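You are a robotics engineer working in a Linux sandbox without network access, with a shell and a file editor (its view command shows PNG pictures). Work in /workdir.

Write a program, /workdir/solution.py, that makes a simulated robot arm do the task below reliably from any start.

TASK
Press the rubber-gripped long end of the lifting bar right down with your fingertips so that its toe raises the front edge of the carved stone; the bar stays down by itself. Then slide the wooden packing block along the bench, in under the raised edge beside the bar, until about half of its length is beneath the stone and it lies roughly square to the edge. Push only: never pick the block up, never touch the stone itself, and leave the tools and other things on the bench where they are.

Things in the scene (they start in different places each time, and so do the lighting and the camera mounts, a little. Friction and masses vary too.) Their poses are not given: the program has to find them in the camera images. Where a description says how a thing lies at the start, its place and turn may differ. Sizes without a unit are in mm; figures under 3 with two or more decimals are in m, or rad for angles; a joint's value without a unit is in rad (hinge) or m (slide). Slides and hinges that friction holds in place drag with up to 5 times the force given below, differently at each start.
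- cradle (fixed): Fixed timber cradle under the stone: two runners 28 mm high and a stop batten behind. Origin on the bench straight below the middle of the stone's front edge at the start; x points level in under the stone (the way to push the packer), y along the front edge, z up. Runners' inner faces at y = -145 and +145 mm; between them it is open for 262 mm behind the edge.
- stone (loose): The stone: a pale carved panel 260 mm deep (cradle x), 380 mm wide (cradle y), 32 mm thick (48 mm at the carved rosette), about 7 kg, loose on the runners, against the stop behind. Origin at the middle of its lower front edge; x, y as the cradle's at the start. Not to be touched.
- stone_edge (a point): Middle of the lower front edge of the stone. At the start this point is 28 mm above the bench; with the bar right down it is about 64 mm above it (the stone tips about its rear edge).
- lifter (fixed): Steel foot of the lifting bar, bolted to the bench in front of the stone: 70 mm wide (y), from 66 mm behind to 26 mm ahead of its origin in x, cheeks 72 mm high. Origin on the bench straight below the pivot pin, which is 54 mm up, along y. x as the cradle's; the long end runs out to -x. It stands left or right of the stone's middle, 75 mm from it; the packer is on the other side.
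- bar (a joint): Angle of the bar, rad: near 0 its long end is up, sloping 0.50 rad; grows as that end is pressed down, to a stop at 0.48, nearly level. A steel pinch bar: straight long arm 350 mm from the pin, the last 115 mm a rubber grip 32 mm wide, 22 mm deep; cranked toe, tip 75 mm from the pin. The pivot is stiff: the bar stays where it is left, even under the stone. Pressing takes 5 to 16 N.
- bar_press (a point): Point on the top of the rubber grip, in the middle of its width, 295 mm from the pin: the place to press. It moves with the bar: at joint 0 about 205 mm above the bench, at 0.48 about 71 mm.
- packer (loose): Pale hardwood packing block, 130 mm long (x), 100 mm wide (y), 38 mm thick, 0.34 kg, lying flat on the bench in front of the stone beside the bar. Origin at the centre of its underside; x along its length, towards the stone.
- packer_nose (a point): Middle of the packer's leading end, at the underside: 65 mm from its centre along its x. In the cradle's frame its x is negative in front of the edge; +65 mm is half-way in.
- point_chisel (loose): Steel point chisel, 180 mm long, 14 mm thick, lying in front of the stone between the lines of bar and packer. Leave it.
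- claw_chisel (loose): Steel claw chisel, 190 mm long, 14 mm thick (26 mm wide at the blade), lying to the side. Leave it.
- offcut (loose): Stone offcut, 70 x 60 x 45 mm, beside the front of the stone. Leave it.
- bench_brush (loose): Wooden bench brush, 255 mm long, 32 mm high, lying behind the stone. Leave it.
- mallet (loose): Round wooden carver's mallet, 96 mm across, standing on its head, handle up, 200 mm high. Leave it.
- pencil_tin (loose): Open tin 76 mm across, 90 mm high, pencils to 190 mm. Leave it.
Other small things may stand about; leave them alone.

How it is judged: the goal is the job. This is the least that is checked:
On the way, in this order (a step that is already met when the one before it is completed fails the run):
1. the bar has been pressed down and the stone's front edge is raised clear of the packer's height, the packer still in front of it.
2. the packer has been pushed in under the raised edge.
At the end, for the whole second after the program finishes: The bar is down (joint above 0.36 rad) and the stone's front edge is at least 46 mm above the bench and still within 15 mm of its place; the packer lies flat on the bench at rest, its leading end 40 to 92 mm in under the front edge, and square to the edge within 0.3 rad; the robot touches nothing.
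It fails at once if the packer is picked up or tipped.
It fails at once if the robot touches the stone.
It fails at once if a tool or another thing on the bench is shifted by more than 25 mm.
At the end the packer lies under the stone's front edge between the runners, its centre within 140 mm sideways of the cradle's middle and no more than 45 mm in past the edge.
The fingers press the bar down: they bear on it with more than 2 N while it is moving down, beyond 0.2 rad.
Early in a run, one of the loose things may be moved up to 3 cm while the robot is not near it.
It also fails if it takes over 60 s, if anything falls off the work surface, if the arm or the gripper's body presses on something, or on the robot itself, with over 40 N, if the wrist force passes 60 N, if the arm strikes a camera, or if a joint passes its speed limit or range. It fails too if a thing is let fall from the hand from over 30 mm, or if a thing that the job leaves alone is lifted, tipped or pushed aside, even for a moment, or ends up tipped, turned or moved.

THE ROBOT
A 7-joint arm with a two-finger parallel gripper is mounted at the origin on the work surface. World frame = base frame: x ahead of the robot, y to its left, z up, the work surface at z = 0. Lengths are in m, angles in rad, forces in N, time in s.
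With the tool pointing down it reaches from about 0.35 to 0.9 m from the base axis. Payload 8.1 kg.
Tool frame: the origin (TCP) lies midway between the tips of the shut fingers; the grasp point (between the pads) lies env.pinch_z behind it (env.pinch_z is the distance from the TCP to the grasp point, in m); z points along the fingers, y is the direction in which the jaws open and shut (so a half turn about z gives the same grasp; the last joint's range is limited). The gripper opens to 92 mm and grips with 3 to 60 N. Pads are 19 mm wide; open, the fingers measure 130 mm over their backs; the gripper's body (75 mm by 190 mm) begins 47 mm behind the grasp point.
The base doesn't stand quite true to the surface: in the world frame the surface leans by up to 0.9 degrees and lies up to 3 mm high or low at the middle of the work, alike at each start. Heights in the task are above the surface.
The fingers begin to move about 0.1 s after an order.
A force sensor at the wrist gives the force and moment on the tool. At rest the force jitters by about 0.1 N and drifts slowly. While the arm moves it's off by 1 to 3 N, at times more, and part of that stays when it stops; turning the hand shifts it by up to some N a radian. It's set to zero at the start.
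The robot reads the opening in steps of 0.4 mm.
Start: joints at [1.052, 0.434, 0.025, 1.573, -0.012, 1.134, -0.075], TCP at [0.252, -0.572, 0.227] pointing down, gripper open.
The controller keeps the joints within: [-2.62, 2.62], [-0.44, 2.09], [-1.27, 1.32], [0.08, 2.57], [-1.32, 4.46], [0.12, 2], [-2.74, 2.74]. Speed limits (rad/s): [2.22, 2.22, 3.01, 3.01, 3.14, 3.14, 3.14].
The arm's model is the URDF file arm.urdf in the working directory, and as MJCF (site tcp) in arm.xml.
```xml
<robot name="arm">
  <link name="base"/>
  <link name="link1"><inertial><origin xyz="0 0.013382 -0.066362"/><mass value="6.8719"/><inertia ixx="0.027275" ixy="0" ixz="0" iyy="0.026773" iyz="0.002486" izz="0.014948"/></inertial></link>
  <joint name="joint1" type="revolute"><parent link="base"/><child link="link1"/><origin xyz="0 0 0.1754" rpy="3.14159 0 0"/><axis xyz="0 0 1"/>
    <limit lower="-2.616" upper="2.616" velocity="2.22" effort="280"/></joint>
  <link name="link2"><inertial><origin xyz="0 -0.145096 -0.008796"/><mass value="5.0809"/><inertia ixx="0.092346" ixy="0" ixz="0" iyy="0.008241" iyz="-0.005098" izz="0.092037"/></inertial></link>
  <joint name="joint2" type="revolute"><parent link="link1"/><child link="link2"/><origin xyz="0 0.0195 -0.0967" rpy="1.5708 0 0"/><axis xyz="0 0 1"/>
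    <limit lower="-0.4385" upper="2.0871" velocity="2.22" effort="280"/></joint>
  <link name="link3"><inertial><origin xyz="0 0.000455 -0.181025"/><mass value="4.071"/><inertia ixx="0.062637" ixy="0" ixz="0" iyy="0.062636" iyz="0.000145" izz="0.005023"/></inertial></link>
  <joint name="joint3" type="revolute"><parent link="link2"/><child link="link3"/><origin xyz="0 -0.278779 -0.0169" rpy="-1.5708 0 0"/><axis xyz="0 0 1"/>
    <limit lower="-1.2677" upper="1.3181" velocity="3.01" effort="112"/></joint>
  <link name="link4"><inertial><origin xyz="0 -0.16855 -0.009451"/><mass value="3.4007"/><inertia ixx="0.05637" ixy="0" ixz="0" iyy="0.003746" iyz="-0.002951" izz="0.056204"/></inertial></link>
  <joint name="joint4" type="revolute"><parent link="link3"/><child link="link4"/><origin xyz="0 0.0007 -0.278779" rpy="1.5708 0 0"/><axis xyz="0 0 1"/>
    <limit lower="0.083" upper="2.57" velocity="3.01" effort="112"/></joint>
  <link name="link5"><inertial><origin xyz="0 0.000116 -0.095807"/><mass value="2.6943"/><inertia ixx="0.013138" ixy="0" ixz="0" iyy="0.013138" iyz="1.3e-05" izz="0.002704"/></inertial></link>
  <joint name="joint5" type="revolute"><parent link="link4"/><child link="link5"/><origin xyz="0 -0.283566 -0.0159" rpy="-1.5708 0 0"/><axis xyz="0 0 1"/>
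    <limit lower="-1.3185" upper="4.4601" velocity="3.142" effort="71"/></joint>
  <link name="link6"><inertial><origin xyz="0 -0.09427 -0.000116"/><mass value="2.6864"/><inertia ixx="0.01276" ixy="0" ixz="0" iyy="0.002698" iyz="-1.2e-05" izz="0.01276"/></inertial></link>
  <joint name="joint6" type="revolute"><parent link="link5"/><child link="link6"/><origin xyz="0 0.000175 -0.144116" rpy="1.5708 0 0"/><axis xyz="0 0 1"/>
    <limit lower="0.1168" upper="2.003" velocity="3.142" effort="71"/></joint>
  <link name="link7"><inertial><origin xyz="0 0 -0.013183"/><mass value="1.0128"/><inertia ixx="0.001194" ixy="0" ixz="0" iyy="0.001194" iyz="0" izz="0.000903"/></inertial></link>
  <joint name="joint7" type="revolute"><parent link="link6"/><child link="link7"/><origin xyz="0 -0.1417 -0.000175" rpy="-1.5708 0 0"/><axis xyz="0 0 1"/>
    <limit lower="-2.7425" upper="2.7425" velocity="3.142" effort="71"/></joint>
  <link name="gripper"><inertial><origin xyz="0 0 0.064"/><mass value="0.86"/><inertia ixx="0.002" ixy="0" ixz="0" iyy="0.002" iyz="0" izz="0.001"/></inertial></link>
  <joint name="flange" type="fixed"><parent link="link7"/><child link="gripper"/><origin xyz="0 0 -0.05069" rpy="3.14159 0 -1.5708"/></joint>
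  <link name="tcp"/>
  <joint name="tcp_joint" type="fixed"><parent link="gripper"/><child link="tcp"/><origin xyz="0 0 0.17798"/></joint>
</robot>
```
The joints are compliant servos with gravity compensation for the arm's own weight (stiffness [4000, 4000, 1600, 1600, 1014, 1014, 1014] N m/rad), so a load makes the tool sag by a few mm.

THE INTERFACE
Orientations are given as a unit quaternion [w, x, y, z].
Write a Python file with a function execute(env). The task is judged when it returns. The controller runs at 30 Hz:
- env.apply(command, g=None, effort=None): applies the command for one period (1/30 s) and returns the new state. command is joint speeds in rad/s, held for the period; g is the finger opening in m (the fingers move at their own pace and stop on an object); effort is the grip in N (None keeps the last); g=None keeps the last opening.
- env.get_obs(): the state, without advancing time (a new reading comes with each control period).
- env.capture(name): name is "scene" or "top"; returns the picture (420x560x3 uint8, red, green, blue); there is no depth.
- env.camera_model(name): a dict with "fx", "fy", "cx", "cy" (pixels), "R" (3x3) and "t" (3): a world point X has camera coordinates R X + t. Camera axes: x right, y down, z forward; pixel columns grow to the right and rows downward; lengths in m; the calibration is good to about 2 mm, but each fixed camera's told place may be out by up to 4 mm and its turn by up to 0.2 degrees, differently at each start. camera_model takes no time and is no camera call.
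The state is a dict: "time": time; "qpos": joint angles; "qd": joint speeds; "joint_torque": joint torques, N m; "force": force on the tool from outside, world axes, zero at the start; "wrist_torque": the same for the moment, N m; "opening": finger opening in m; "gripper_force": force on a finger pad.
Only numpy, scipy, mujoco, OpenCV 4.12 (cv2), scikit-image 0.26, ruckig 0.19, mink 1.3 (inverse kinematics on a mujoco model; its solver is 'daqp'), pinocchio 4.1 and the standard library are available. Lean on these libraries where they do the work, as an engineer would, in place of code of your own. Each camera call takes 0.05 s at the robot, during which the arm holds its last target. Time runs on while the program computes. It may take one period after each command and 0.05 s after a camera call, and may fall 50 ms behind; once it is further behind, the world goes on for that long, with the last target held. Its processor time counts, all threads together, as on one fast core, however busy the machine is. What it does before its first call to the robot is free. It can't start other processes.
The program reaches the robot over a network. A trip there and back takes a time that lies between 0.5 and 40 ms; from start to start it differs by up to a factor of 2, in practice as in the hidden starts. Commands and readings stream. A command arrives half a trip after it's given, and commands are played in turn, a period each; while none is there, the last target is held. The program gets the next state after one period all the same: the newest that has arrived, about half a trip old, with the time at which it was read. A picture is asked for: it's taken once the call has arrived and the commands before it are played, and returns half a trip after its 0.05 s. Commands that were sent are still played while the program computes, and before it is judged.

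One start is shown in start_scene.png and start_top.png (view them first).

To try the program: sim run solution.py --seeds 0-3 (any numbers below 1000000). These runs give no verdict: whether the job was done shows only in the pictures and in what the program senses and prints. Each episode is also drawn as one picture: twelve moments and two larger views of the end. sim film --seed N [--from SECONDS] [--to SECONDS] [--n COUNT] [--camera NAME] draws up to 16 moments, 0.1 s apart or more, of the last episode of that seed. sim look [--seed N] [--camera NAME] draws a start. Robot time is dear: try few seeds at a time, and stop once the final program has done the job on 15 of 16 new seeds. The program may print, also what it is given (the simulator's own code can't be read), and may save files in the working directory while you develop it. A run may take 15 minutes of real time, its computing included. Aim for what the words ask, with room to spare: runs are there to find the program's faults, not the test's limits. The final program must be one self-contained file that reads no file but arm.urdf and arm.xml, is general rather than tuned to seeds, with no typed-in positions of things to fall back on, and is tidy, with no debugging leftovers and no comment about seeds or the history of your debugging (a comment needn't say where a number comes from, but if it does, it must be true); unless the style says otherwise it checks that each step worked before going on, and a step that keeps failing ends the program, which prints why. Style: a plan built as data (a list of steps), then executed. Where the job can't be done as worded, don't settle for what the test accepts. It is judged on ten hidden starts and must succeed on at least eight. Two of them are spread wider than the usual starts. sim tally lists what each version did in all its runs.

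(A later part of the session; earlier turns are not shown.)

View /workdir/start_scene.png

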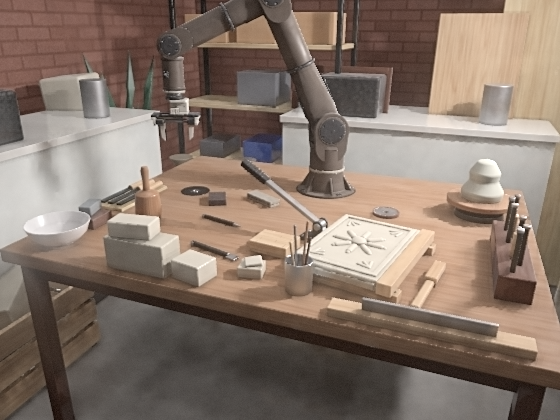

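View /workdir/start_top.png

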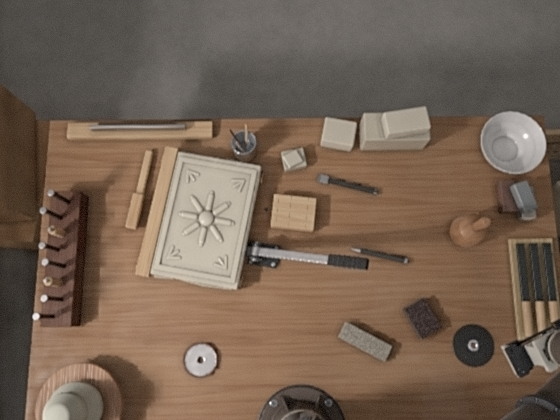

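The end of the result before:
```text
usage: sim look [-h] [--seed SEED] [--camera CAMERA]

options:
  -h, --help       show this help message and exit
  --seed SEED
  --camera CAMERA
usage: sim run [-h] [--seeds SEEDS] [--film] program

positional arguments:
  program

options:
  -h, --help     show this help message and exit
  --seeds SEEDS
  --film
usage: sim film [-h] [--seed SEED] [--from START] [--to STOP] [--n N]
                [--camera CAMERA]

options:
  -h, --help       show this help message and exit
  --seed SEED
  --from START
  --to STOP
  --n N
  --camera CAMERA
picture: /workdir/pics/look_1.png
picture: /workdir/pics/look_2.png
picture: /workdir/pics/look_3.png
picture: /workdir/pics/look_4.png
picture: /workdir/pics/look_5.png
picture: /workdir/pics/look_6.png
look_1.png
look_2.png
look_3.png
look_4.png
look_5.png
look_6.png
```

```bash
cd /workdir; python3 -c "
import cv2
print(cv2.imread('pics/look_1.png').shape)"
cat > grab.py <<'E'
import numpy as np, pickle, time, os
def execute(env):
    d={}
    for n in ('scene','top'):
        d[n]=[env.capture(n) for _ in range(3)]; d[n+'_m']=env.camera_model(n)
    d['obs']=env.get_obs(); d['pinch']=env.pinch_z
    os.makedirs('data',exist_ok=True)
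    k=len(os.listdir('data'))
    pickle.dump(d,open('data/%d.pkl'%time.time_ns(),'wb'))
    print(d['scene_m'],d['top_m'],d['obs'],d['pinch'])
E
sim run grab.py --seeds 0-0; ls data
```

View /workdir/pics/look_1.png

```text
(420, 560, 3)
seed 0: ran (1.61 s)
  peaks (forces smoothed over 0.04 s; joint_speed as a share of its limit): {'wrist_N': 0.02, 'joint_speed': 0.0}
  printed:
    {'fx': 472.5759047954058, 'fy': 472.5759047954058, 'cx': 280.2469931766276, 'cy': 206.68604502815157, 'R': array([[-0.33350705,  0.94270506,  0.0089565 ],
           [ 0.32663532,  0.1244575 , -0.93692033],
           [-0.88435424, -0.30954403, -0.34942822]]), 't': array([ 0.17402955, -0.08212876,  2.05680876])} {'fx': 522.0710922235882, 'fy': 522.0710922235882, 'cx': 283.44002180797025, 'cy': 211.98072473326337, 'R': array([[ 1.23102311e-02, -9.99920709e-01,  2.65221435e-03],
           [-9.82952129e-01, -1.25878623e-02, -1.83430256e-01],
           [ 1.83449097e-01, -3.48930904e-04, -9.83029149e-01]]), 't': array([0.02521157, 0.62803466, 1.52461205])} {'time': 0.3083, 'qpos': array([ 1.05241122,  0.4352175 ,  0.02498435,  1.57410232, -0.0115926 ,
            1.1339978 , -0.07509945]), 'qd': array([ 4.64254951e-04, -9.88368547e-05,  1.02304443e-03,  8.72523591e-04,
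           -1.05931788e-03, -5.57065323e-05,  3.18756302e-04]), 'joint_torque': array([-5.60749560e-01, -6.65179779e+01,  6.13471040e-01, -3.15908364e+01,
           -1.13471115e-01,  1.54981310e-02, -3.11755483e-02]), 'force': array([ 0.05133878, -0.04485555, -0.05345567]), 'wrist_torque': array([-0.00030486, -0.00179454, -0.00021902]), 'gripper_force': 0.0, 'opening': 0.09192} 0.0188
1 run
1799218876610828414.pkl
```

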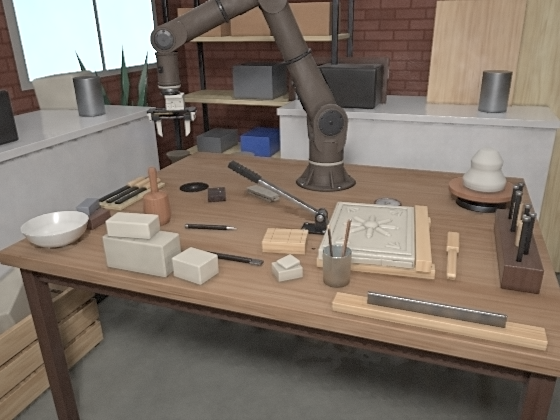

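```bash
cd /workdir; mkdir -p looks; for s in $(seq 1 24); do for c in top scene; do p=$(sim look --seed $s --camera $c | awk '{print $2}'); cp $p looks/${c}_$s.png; done; done; python3 -c "
import cv2,numpy as np
for k in (0,1):
  im=[cv2.imread(f'looks/top_{s}.png')[90:400,40:540] for s in range(1+12*k,13+12*k)]
  cv2.imwrite(f'm{k}.png',np.vstack([np.hstack(im[i:i+3]) for i in range(0,12,3)]))
"
```

View /workdir/m0.png

View /workdir/m1.png

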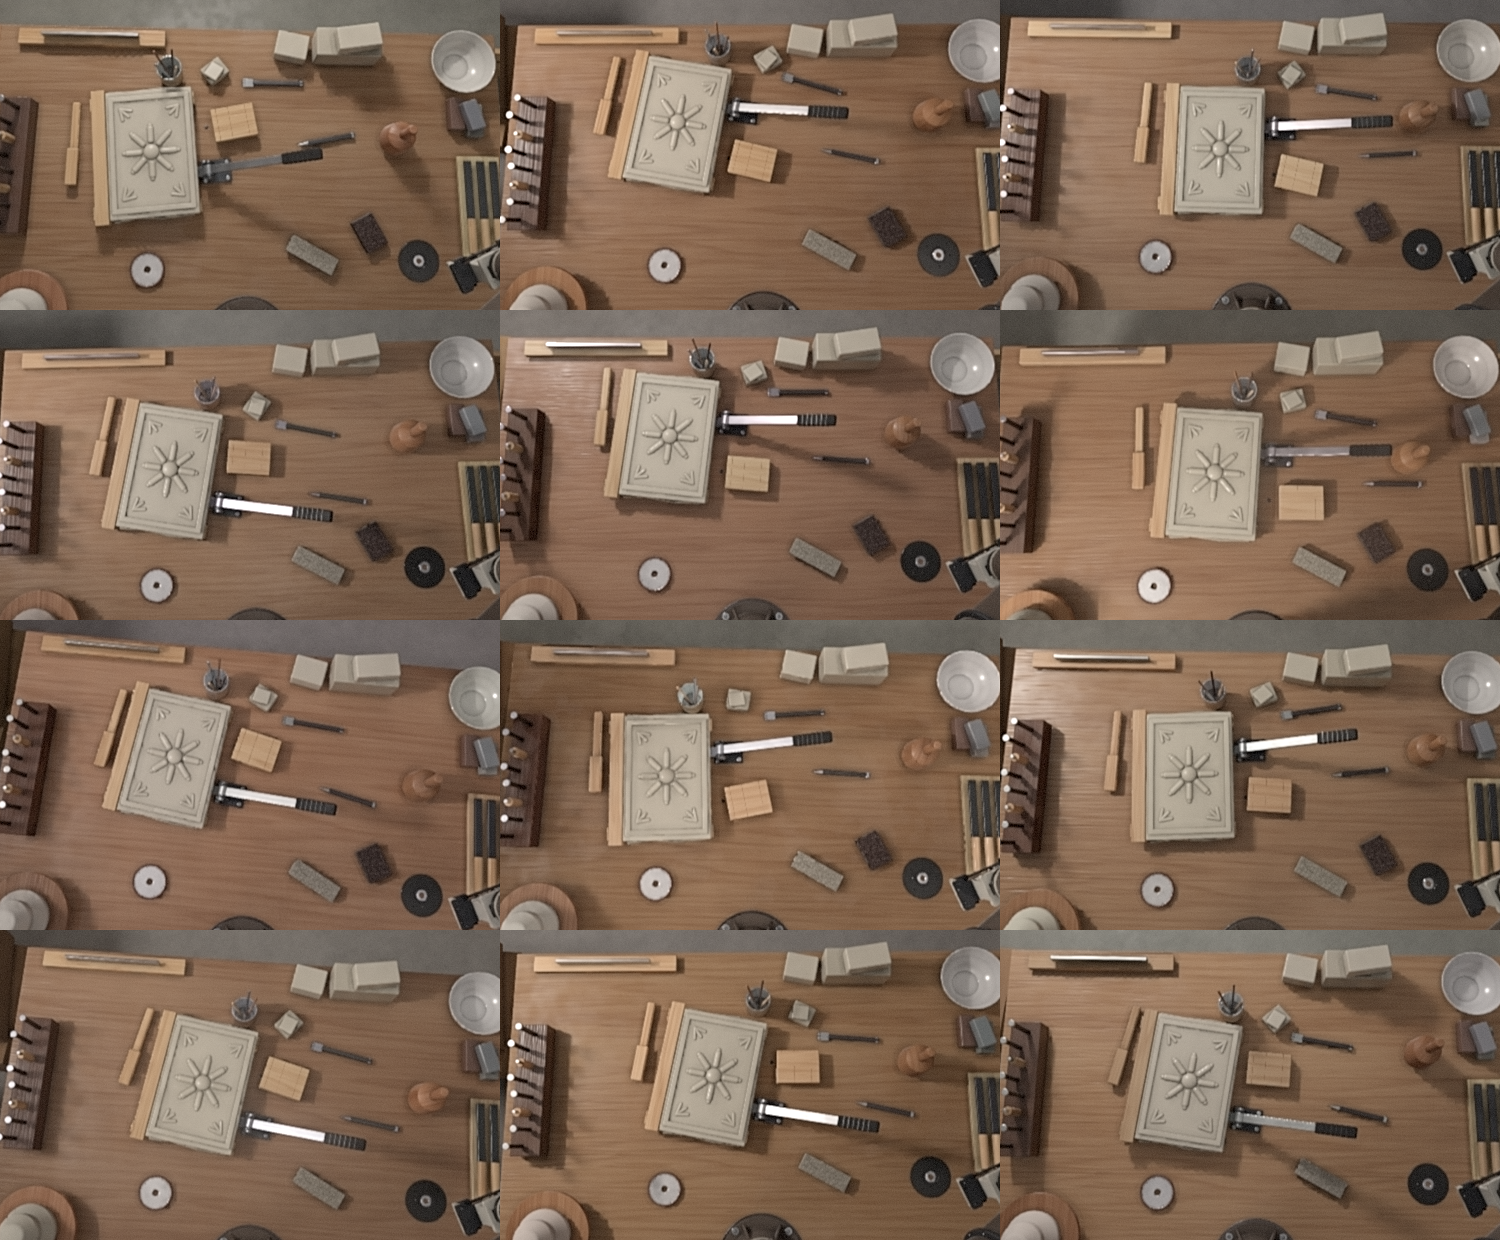

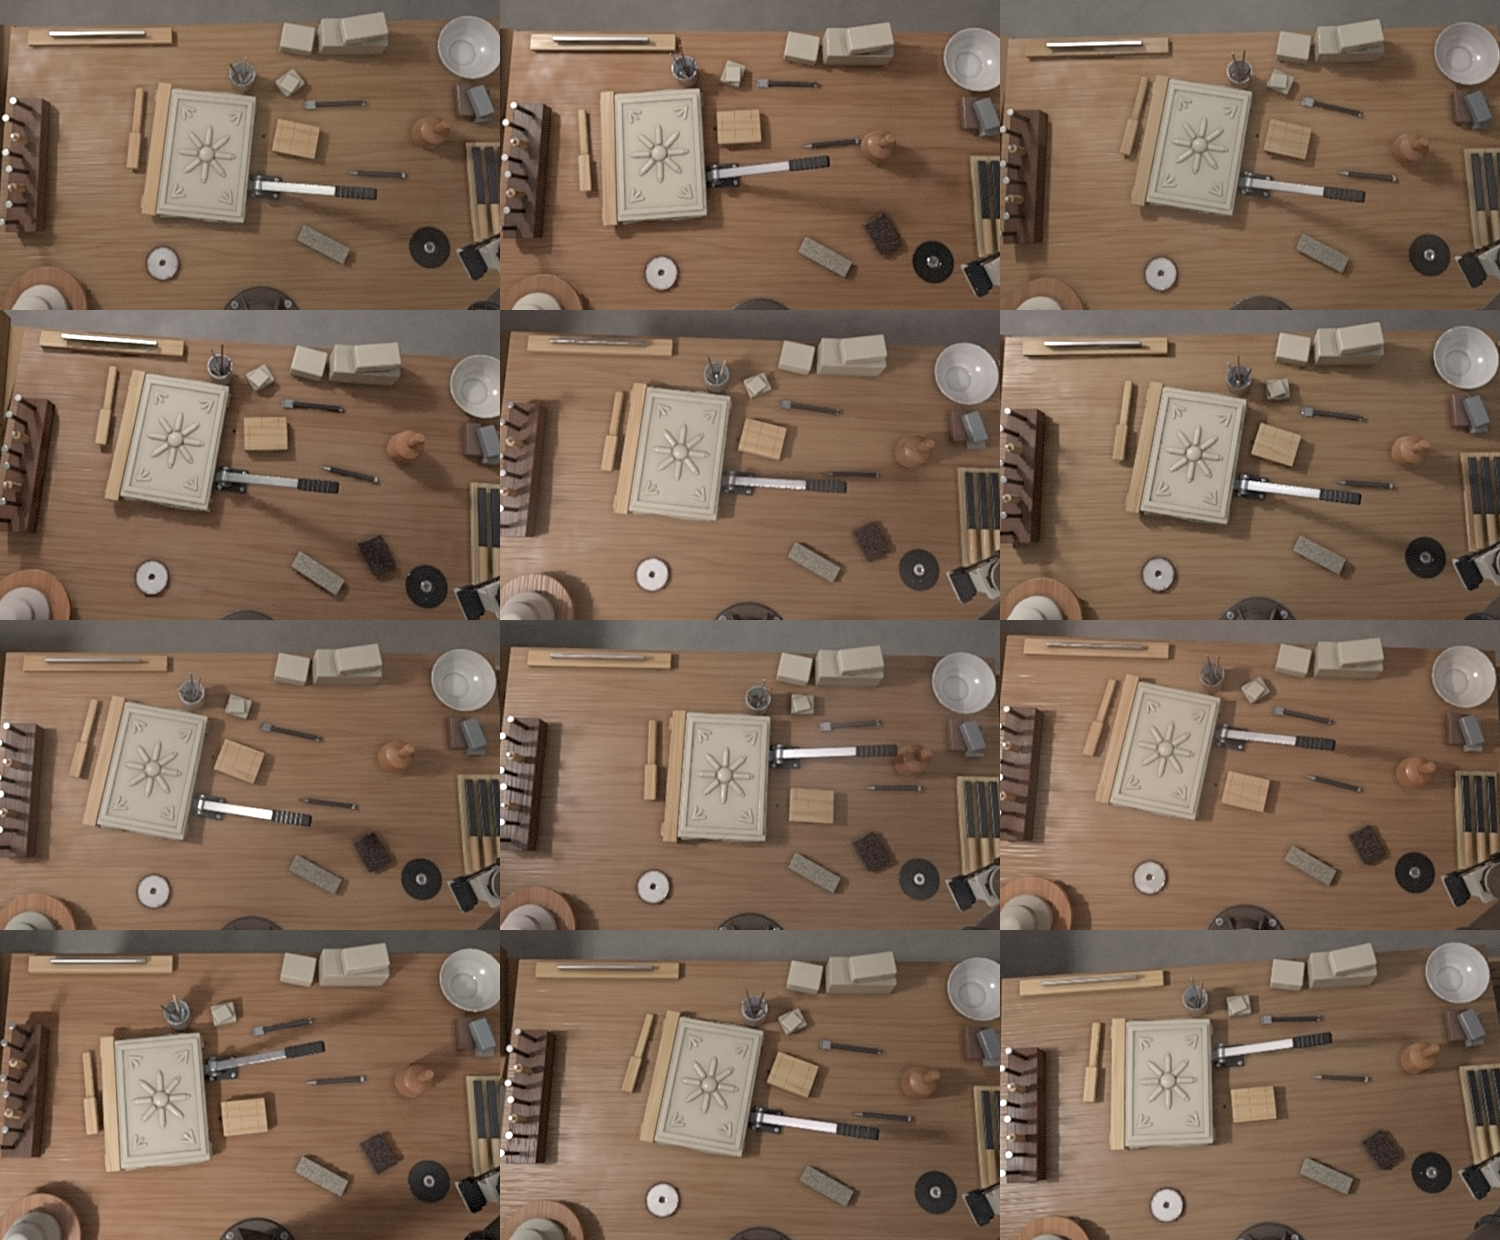

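```bash
cd /workdir; sed -i '/print(/d' grab.py; for s in $(seq 1 12); do rm -rf data; sim run grab.py --seeds $s-$s >/dev/null; mkdir -p cal; mv data/*.pkl cal/$s.pkl; done; ls cal
cat > z.py <<'E'
import pickle,cv2,numpy as np
rows=[]
for s in (1,2):
    d=pickle.load(open(f'cal/{s}.pkl','rb'))
    a=np.mean(d['top'],0).astype(np.uint8)[130:330,110:410,::-1]
    b=np.mean(d['scene'],0).astype(np.uint8)[130:330,170:470,::-1]
    rows.append(np.hstack([cv2.resize(x,None,fx=3,fy=3,interpolation=cv2.INTER_CUBIC) for x in (a,b)]))
    print(np.std(np.array(d['top'],float),0).mean())
    for n in ('top','scene'):
        m=d[n+'_m']; print(-m['R'].T@m['t'])
cv2.imwrite('z.png',np.vstack(rows))
E
python3 z.py
```

View /workdir/z.png

```text
1.pkl
10.pkl
11.pkl
12.pkl
2.pkl
3.pkl
4.pkl
5.pkl
6.pkl
7.pkl
8.pkl
9.pkl
1.7373829193818477
[0.33900594 0.05354895 1.59730778]
[1.88712223 0.50300255 0.64268787]
1.775063431030714
[0.3350626  0.02584563 1.59638876]
[1.87694388 0.50745851 0.63693395]
```

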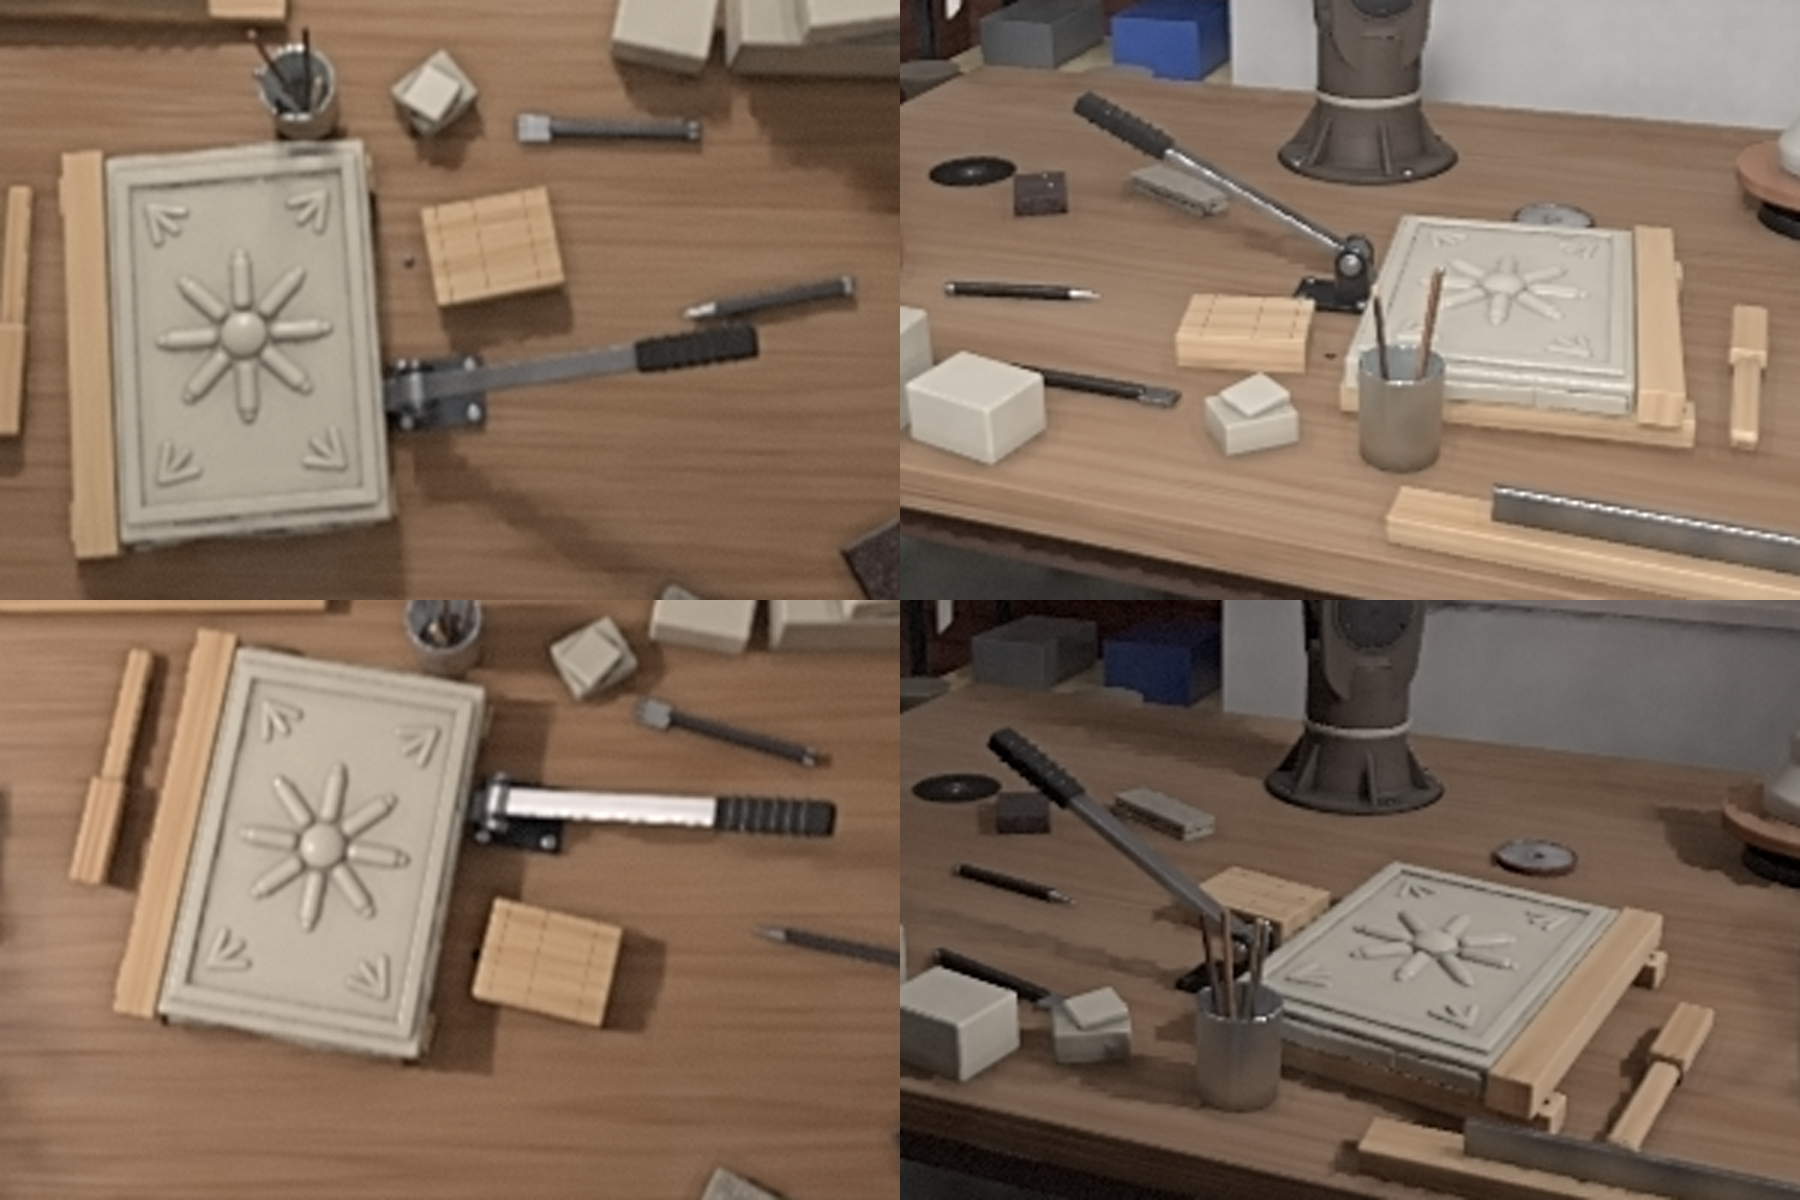

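```bash
cd /workdir; cat > vis.py <<'E'
import cv2
import numpy as np
from scipy.ndimage import map_coordinates
from scipy.optimize import minimize

STONE_DEPTH, STONE_WIDTH, STONE_THICK = 0.260, 0.380, 0.032
RUNNER_HEIGHT, RUNNER_Y = 0.028, 0.145
PACKER_LENGTH, PACKER_WIDTH, PACKER_THICK = 0.130, 0.100, 0.038
BAR_Y, PIN_HEIGHT, BAR_SLOPE, BAR_STOP = 0.075, 0.054, 0.50, 0.48
BAR_LENGTH, GRIP_LENGTH, GRIP_WIDTH, GRIP_DEPTH = 0.350, 0.115, 0.032, 0.022

def place(pose, points):
    pose = np.asarray(pose, float)
    x, y, yaw = (pose[..., i, None] for i in range(3))
    u, v, z = np.atleast_2d(points).T
    c, s = np.cos(yaw), np.sin(yaw)
    return np.stack(np.broadcast_arrays(x + c * u - s * v, y + s * u + c * v, z), -1)

def compose(frame, pose):
    pose = np.asarray(pose, float)
    c, s = np.cos(frame[2]), np.sin(frame[2])
    return pose @ np.array([[c, s, 0], [-s, c, 0], [0, 0, 1]]) + frame

def relative(frame, pose):
    c, s = np.cos(frame[2]), np.sin(frame[2])
    return (np.asarray(pose) - frame) @ np.array([[c, -s, 0], [s, c, 0], [0, 0, 1]])

def grid(*axes):
    return np.stack(np.meshgrid(*axes, indexing="ij"), -1).reshape(-1, len(axes))

class View:
    def __init__(self, pictures, model):
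        self.model = model
        rgb = np.mean(pictures, 0).astype(np.float32) + 8
        self.rgb=rgb
        self.light = np.log(rgb.mean(2))
        self.grey = np.log(rgb[..., 2] / rgb[..., 0])
    def pixels(self, points):
        m = self.model
        p = points @ m["R"].T + m["t"]
        return m["fx"] * p[..., 0] / p[..., 2] + m["cx"], m["fy"] * p[..., 1] / p[..., 2] + m["cy"]
    def sample(self, channel, points):
        u, v = self.pixels(points)
        return map_coordinates(channel, [v, u], order=1, mode="nearest")
E
cat > z2.py <<'E'
from vis import *
import pickle
out=[]
for s in (1,5,6):
    d=pickle.load(open(f'cal/{s}.pkl','rb'))
    v=View(d['top'],d['top_m'])
    f=lambda a,lo,hi:np.clip((a-lo)/(hi-lo)*255,0,255).astype(np.uint8)[90:400,40:540]
    out.append(np.hstack([f(v.light,3,5.6),f(v.grey,-1,0.1),f(np.log(v.rgb[...,1]**2/v.rgb[...,0]/v.rgb[...,2]),-.15,.2)]))
cv2.imwrite('z.png',np.vstack(out))
E
python3 z2.py
```

View /workdir/z.png

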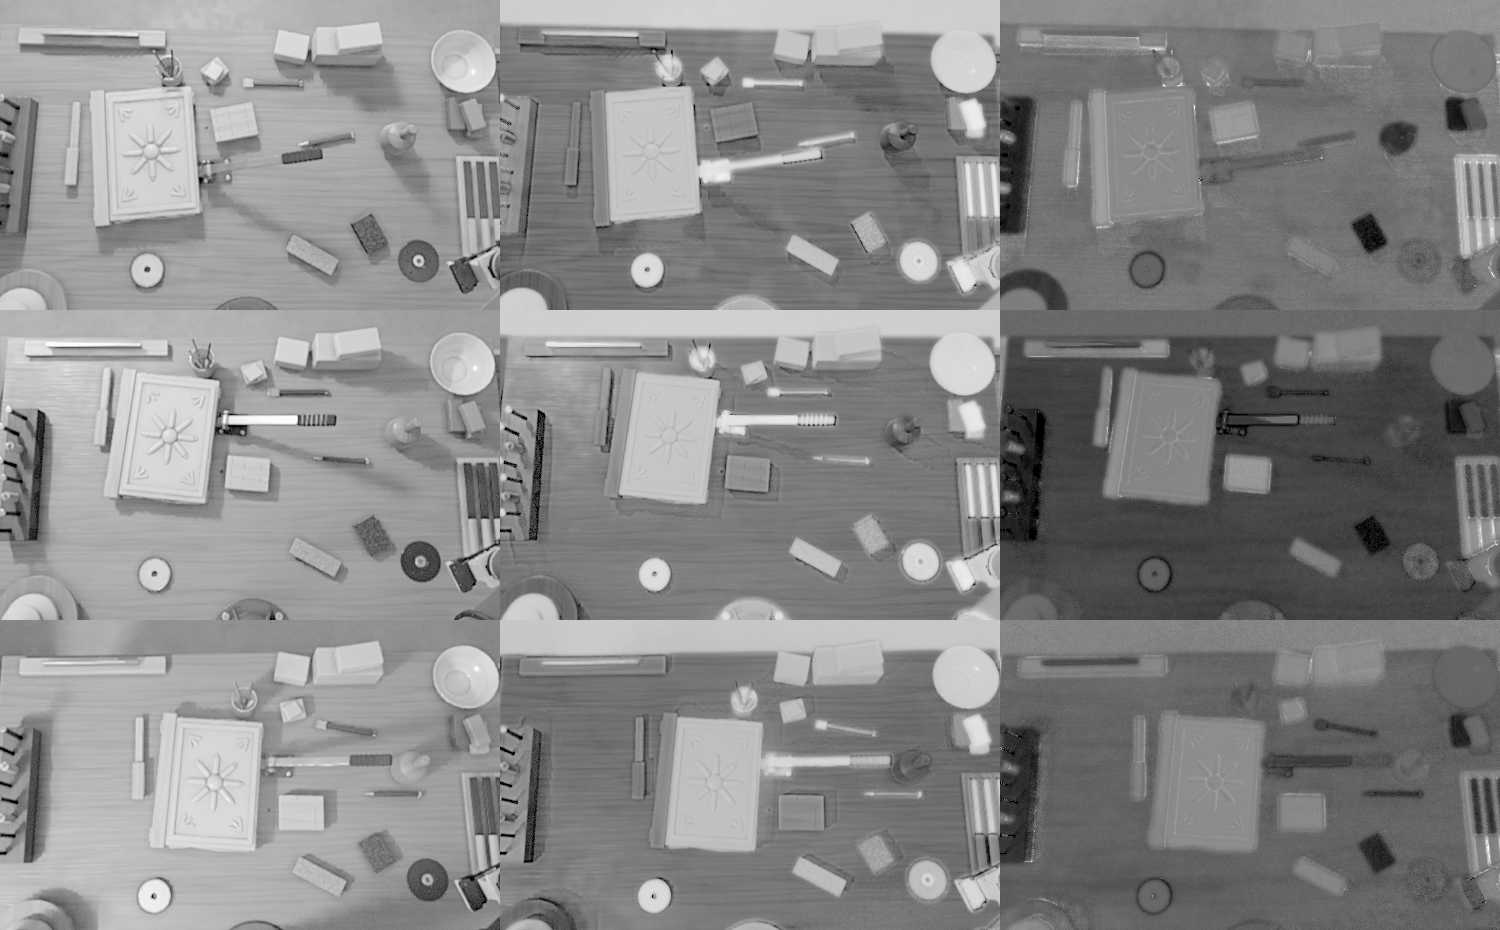

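```bash
cd /workdir; python3 - <<'E'
s=open('vis.py').read()
s=s.replace("        self.rgb=rgb\n","        self.rgb=rgb\n        self.yellow = np.log(rgb[..., 1] ** 2 / (rgb[..., 0] * rgb[..., 2]))\n")
s+='''

def outline(length, width, gap, count=10):
    """Point pairs straddling a rectangle's sides: (inner/outer, side, point, xyz)."""
    along = np.linspace(-0.85, 0.85, count)
    rings = []
    for grow in (-gap, gap):
        a, b = np.full(count, length / 2 + grow), np.full(count, width / 2 + grow)
        u, v, z = along * length / 2, along * width / 2, np.zeros(count)
        rings.append([np.c_[a, v, z], np.c_[-a, v, z], np.c_[u, b, z], np.c_[u, -b, z]])
    return np.array(rings)

def contrast(view, channel, poses, pairs, cap):
    values = view.sample(channel, place(poses, pairs.reshape(-1, 3)))
    values = values.reshape(values.shape[:-1] + pairs.shape[:-1])
    return np.tanh((values[..., 0, :, :] - values[..., 1, :, :]) / cap).mean(-1)

def polish(score, start, steps):
    start = np.asarray(start, float)
    simplex = np.vstack([start, start + np.diag(steps)])
    return minimize(lambda p: -score(p), start, method="Nelder-Mead",
                    options=dict(initial_simplex=simplex, xatol=2e-4, fatol=1e-4)).x

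def find_stone(view, size=(STONE_DEPTH, STONE_WIDTH)):
    top = [0, 0, RUNNER_HEIGHT + STONE_THICK]
    def sides(poses, gap, count):
        return contrast(view, view.grey, poses, outline(*size, gap, count) + top, 0.5)
    poses = grid(np.arange(0.3, 0.95, 0.02), np.arange(-0.6, 0.6, 0.02), np.arange(0, np.pi, 0.1))
    s = sides(poses, 0.02, 5)
    pose = poses[np.argmax(s.mean(-1) + s.min(-1))]
    for gap in (0.012, 0.004):
        pose = polish(lambda p: sides(p, gap, 30).mean(), pose, [gap, gap, 3 * gap])
    return pose, sides(pose, 0.008, 30)

def on_bar(angle, points):
    """Bar points (along the arm from the pin, across, above the axis) in the lifter's frame."""
    slope = BAR_SLOPE - angle
    c, s = np.cos(slope), np.sin(slope)
    return np.asarray(points) @ np.array([[-c, 0, s], [0, 1, 0], [s, 0, c]]) + [0, 0, PIN_HEIGHT]

def grip_contrast(view, lifters, angle, gap):
    pairs = outline(GRIP_LENGTH, GRIP_WIDTH, gap) + [BAR_LENGTH - GRIP_LENGTH / 2, 0, GRIP_DEPTH / 2]
    return contrast(view, -view.light, lifters, on_bar(angle, pairs), 0.7)

def find_lifter(view, stone):
    cands=[]
    for turn in (0, np.pi):
        cradle = compose(stone + [0, 0, turn], [-STONE_DEPTH / 2, 0, 0])
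        offs = grid(np.arange(-0.075, -0.005, 0.004), np.concatenate([s*BAR_Y + np.arange(-0.016,0.017,0.004) for s in (-1,1)]), [0])
        poses = compose(cradle, offs)
        s = grip_contrast(view, poses, 0, 0.006).mean(-1)
        cands.append((s.max(), cradle, poses[s.argmax()]))
    _, cradle, pose = max(cands, key=lambda c: c[0])
    xy = polish(lambda p: grip_contrast(view, [*p, pose[2]], 0, 0.003).mean(), pose[:2], [0.003, 0.003])
    pose = np.r_[xy, pose[2]]
    return cradle, pose, grip_contrast(view, pose, 0, 0.006)

def find_packer(view, cradle):
    channel = view.light + 4 * view.yellow
    def sides(poses, gap, count):
        pairs = outline(PACKER_LENGTH, PACKER_WIDTH, gap, count) + [0, 0, PACKER_THICK]
        return contrast(view, channel, compose(cradle, poses), pairs, 0.6)
    poses = grid(np.arange(-0.3, -0.05, 0.008), np.arange(-0.22, 0.22, 0.008), np.arange(-0.8, 0.8, 0.1))
    s = sides(poses, 0.008, 6)
    pose = poses[np.argmax(s.mean(-1) + s.min(-1))]
    for gap in (0.006, 0.003):
        pose = polish(lambda p: sides(p, gap, 24).mean(), pose, [gap, gap, 10 * gap])
    return pose, sides(pose, 0.006, 24)
'''
open('vis.py','w').write(s)
E
cat > t.py <<'E'
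from vis import *
import pickle,time
np.set_printoptions(precision=3,suppress=True,linewidth=200)
out=[]
def rect(l,w,c): return np.array([[l/2,w/2,0],[l/2,-w/2,0],[-l/2,-w/2,0],[-l/2,w/2,0]])+c
for s in range(1,13):
    d=pickle.load(open(f'cal/{s}.pkl','rb'))
    t=time.time()
    v=View(d['top'],d['top_m']); sc=View(d['scene'],d['scene_m'])
    st,q=find_stone(v); cr,li,q2=find_lifter(v,st); pk,q3=find_packer(v,cr)
    print(s,cr,q.round(2),relative(cr,li),q2.round(2),pk,q3.round(2),round(time.time()-t,2))
    ims=[]
    for vv,(x0,y0) in ((v,(130,140)),(sc,(190,130))):
        im=cv2.resize(np.clip(vv.rgb-8,0,255).astype(np.uint8)[:,:,::-1],None,fx=3,fy=3,interpolation=cv2.INTER_CUBIC)
        for P in (place(st,rect(.26,.38,[0,0,.06])),place(li,on_bar(0,rect(.115,.032,[.2925,0,.011]))),place(li,rect(.092,.07,[-.02,0,0.005])),place(compose(cr,pk),rect(.13,.1,[0,0,.038]))):
            u=np.array(vv.pixels(P)).T*3+1
            cv2.polylines(im,[(u*16).astype(np.int32)],True,(0,255,0),1,cv2.LINE_AA,4)
        ims.append(im[y0*3:y0*3+540,x0*3:x0*3+840])
    out.append(np.hstack(ims))
cv2.imwrite('z.png',np.vstack([out[i] for i in (0,1,5)]))
E
python3 t.py
```

View /workdir/z.png

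```text
1 [0.552 0.176 1.665] [0.06 0.05 0.5  0.51] [-0.051  0.065  0.   ] [0.83 0.8  0.91 0.51] [-0.131 -0.075  0.112] [0.71 0.69 0.9  0.67] 0.47
2 [0.599 0.128 1.396] [0.42 0.56 0.53 0.54] [-0.039 -0.076  0.   ] [0.9  0.96 0.65 0.76] [-0.107  0.072 -0.061] [0.9  0.89 0.8  0.72] 0.34
3 [ 0.523 -0.034  1.558] [0.4  0.42 0.5  0.54] [-0.039 -0.071  0.   ] [0.76 0.93 0.63 0.62] [-0.109  0.071 -0.197] [0.94 0.92 0.84 0.83] 0.29
4 [0.518 0.116 1.395] [0.38 0.42 0.51 0.53] [-0.037  0.076  0.   ] [0.86 0.94 0.49 0.52] [-0.095 -0.073  0.082] [0.95 0.9  0.78 0.67] 0.31
5 [0.598 0.117 1.46 ] [0.34 0.5  0.49 0.48] [-0.038 -0.065  0.   ] [0.9  0.96 0.74 0.54] [-0.115  0.086  0.022] [0.96 0.95 0.95 0.86] 0.33
6 [ 0.516 -0.021  1.492] [0.38 0.33 0.43 0.49] [-0.039 -0.07   0.   ] [0.62 0.81 0.66 0.7 ] [-0.129  0.07   0.054] [0.8 0.9 0.7 0.9] 0.32
7 [0.556 0.123 1.444] [0.42 0.51 0.45 0.55] [-0.039  0.07   0.   ] [0.8  0.95 0.67 0.62] [-0.101 -0.078 -0.112] [0.95 0.94 0.85 0.86] 0.32
8 [0.525 0.133 1.614] [0.34 0.51 0.46 0.62] [-0.039 -0.078  0.   ] [0.84 0.96 0.79 0.78] [-0.111  0.075  0.168] [0.87 0.82 0.77 0.74] 0.34
9 [0.551 0.076 1.623] [0.36 0.45 0.53 0.52] [-0.04  -0.072  0.   ] [0.88 0.95 0.73 0.5 ] [-0.106  0.068 -0.096] [0.93 0.86 0.89 0.47] 0.29
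10 [0.509 0.048 1.416] [0.39 0.29 0.43 0.49] [-0.039  0.084  0.   ] [0.72 0.89 0.53 0.48] [-0.104 -0.072 -0.106] [0.93 0.92 0.82 0.86] 0.29
11 [0.506 0.014 1.378] [0.41 0.53 0.7  0.54] [-0.039  0.068  0.   ] [0.86 0.97 0.41 0.63] [-0.113 -0.081  0.183] [0.87 0.78 0.83 0.54] 0.3
12 [0.509 0.077 1.427] [0.38 0.47 0.51 0.55] [-0.04   0.083  0.   ] [0.88 0.92 0.9  0.88] [-0.096 -0.076  0.073] [0.87 0.7  0.91 0.51] 0.27
```

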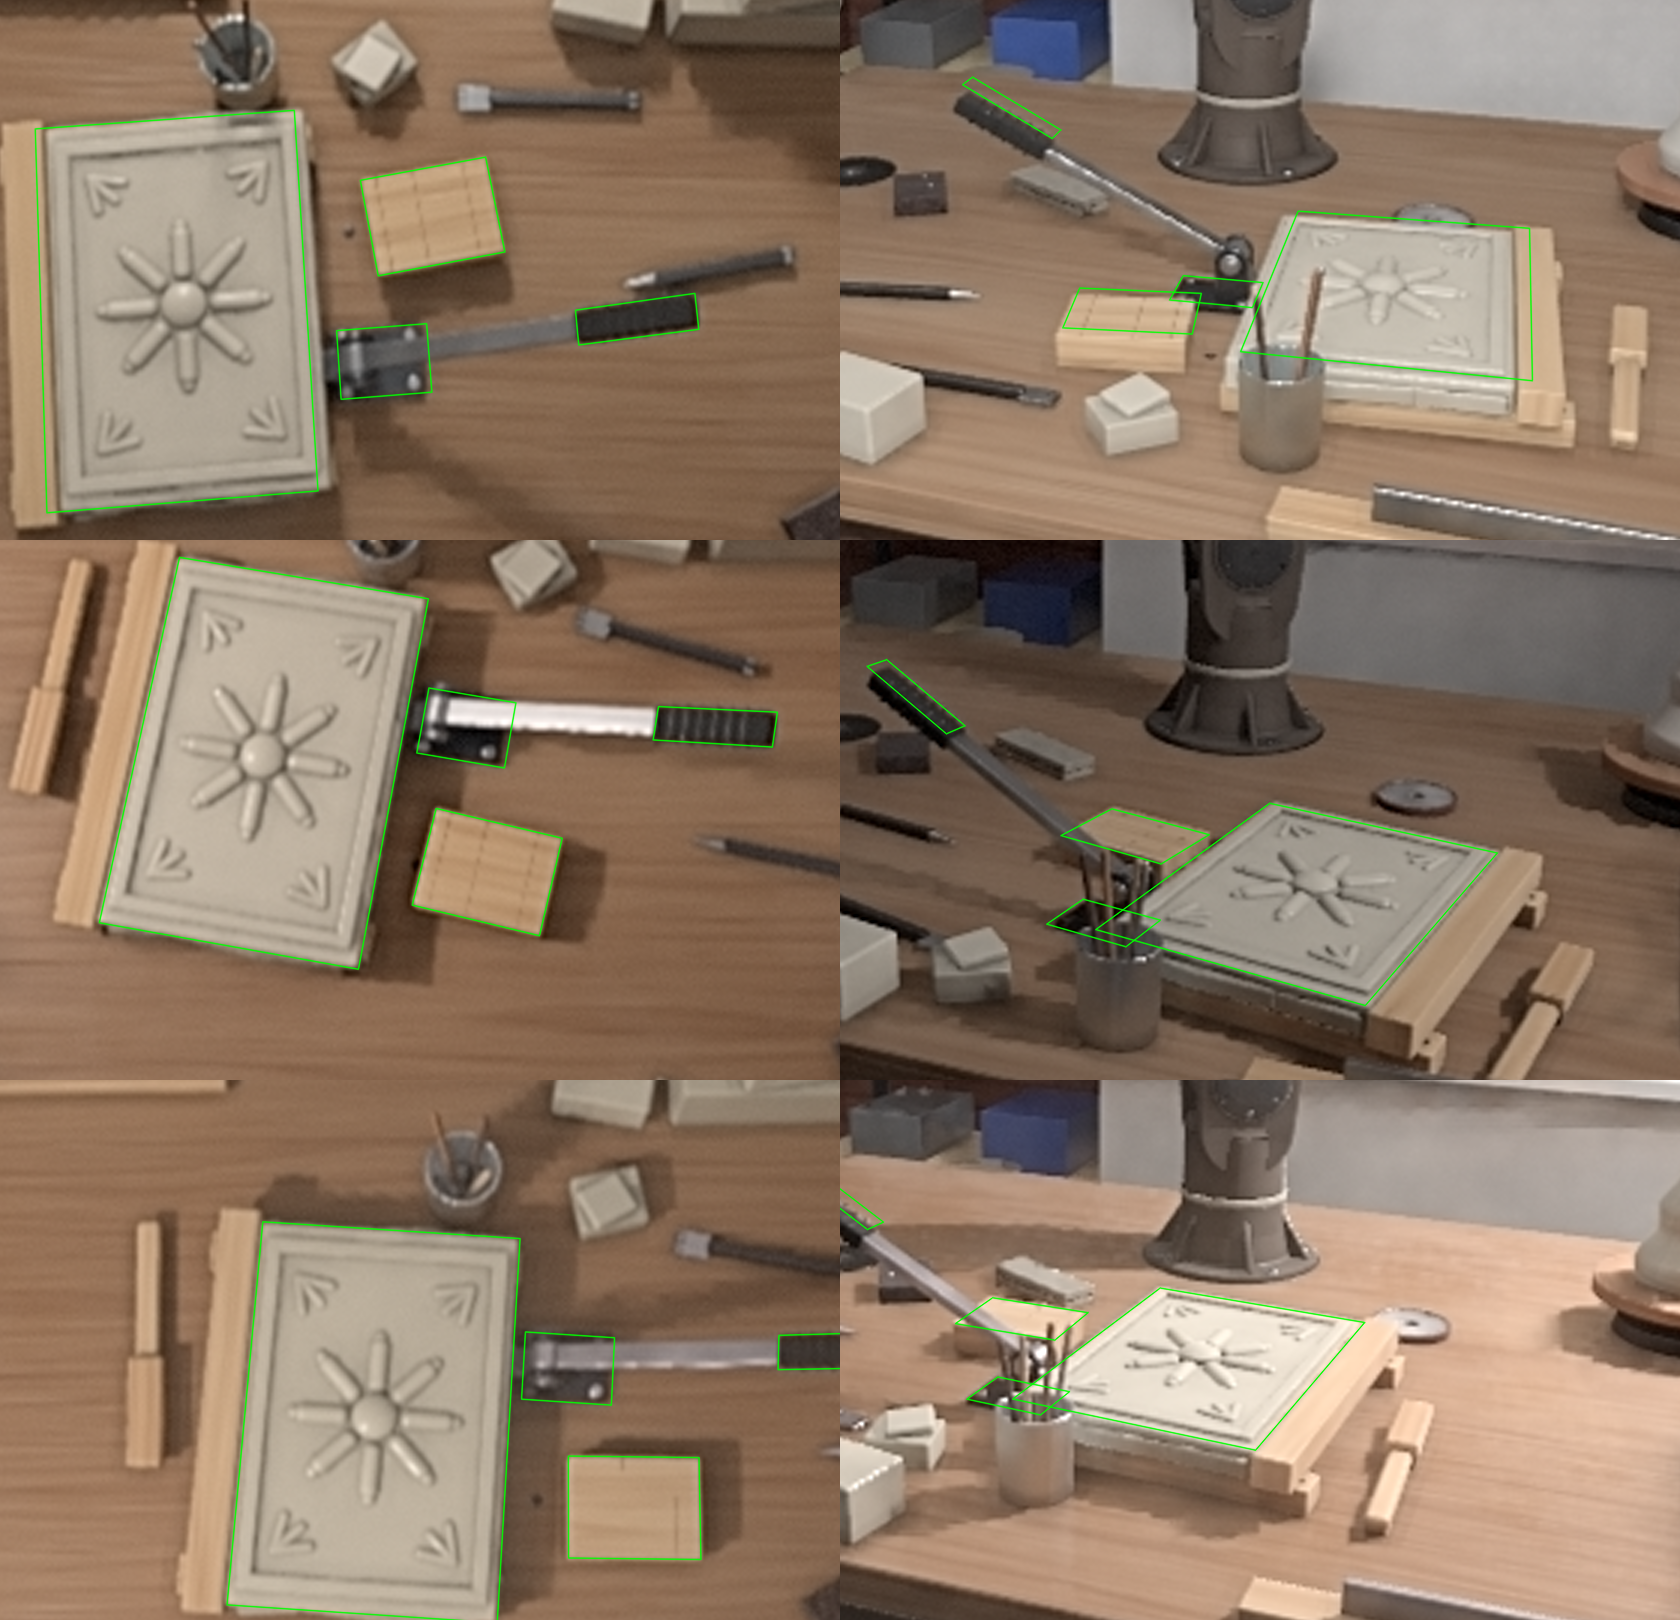

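```bash
cd /workdir; python3 - <<'E'
s=open('vis.py').read()
s=s.replace("""    for gap in (0.012, 0.004):
        pose = polish(lambda p: sides(p, gap, 30).mean(), pose, [gap, gap, 3 * gap])
""","""    for gaps in ((0.005,0.01,0.02),(0.003,0.006)):
        pose = polish(lambda p: sum(sides(p, gap, 30).mean() for gap in gaps), pose, [gaps[1], gaps[1], 3 * gaps[1]])
""")
open('vis.py','w').write(s)
E
python3 t.py
cat > t2.py <<'E'
from vis import *
import pickle
out=[]
for s in (1,5,10,11,12,2):
    d=pickle.load(open(f'cal/{s}.pkl','rb'))
    v=View(d['top'],d['top_m'])
    st,q=find_stone(v); cr,li,q2=find_lifter(v,st)
    X,Y=np.meshgrid(np.arange(300,-250,-1)/1e3,np.arange(250,-250,-1)/1e3,indexing='ij')
    P=place(cr,np.c_[X.ravel(),Y.ravel(),np.full(X.size,.06)])
    im=np.stack([v.sample(v.rgb[...,c],P) for c in (2,1,0)],-1).reshape(550,500,3).clip(0,255).astype(np.uint8).copy()
    cv2.rectangle(im,(60,40),(440,300),(0,255,0),1)
    for x in (175,250,325): cv2.line(im,(x,0),(x,550),(255,0,0),1)
    out.append(im)
cv2.imwrite('z.png',np.vstack([np.hstack(out[:3]),np.hstack(out[3:])]))
E
python3 t2.py
```

View /workdir/z.png

```text
1 [0.555 0.163 1.678] [0.39 0.49 0.48 0.52] [-0.038  0.07   0.   ] [0.83 0.81 0.91 0.49] [-0.119 -0.072  0.099] [0.71 0.69 0.9  0.67] 0.51
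2 [0.599 0.127 1.397] [0.43 0.56 0.54 0.54] [-0.039 -0.076  0.   ] [0.9  0.96 0.65 0.75] [-0.107  0.072 -0.061] [0.9  0.89 0.8  0.72] 0.34
3 [ 0.523 -0.034  1.558] [0.4  0.42 0.51 0.53] [-0.039 -0.071  0.   ] [0.76 0.93 0.63 0.62] [-0.109  0.071 -0.197] [0.94 0.92 0.84 0.83] 0.38
4 [0.518 0.116 1.395] [0.38 0.42 0.51 0.53] [-0.037  0.075  0.   ] [0.85 0.94 0.5  0.52] [-0.095 -0.073  0.083] [0.95 0.9  0.78 0.67] 0.31
5 [0.598 0.117 1.46 ] [0.34 0.5  0.5  0.48] [-0.038 -0.066  0.   ] [0.9  0.96 0.74 0.54] [-0.114  0.085  0.023] [0.96 0.95 0.95 0.86] 0.3
6 [ 0.516 -0.021  1.493] [0.38 0.33 0.46 0.49] [-0.039 -0.07   0.   ] [0.61 0.81 0.66 0.7 ] [-0.129  0.069  0.054] [0.8 0.9 0.7 0.9] 0.31
7 [0.555 0.123 1.443] [0.41 0.51 0.47 0.54] [-0.039  0.068  0.   ] [0.8  0.95 0.67 0.61] [-0.101 -0.079 -0.111] [0.95 0.94 0.85 0.86] 0.32
8 [0.525 0.133 1.617] [0.34 0.51 0.48 0.62] [-0.039 -0.077  0.   ] [0.84 0.95 0.79 0.78] [-0.111  0.076  0.165] [0.87 0.82 0.77 0.74] 0.33
9 [0.55  0.076 1.62 ] [0.36 0.45 0.54 0.51] [-0.04  -0.074  0.   ] [0.88 0.95 0.72 0.5 ] [-0.106  0.067 -0.092] [0.93 0.86 0.89 0.47] 0.33
10 [0.509 0.048 1.417] [0.39 0.29 0.43 0.49] [-0.039  0.084  0.   ] [0.72 0.89 0.52 0.48] [-0.104 -0.071 -0.107] [0.93 0.92 0.82 0.86] 0.37
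11 [0.506 0.014 1.379] [0.42 0.53 0.7  0.54] [-0.038  0.069  0.   ] [0.86 0.97 0.41 0.62] [-0.113 -0.081  0.182] [0.87 0.78 0.83 0.54] 0.31
12 [0.508 0.077 1.426] [0.38 0.47 0.52 0.54] [-0.04   0.082  0.   ] [0.88 0.92 0.9  0.88] [-0.096 -0.076  0.074] [0.87 0.7  0.91 0.51] 0.34
```

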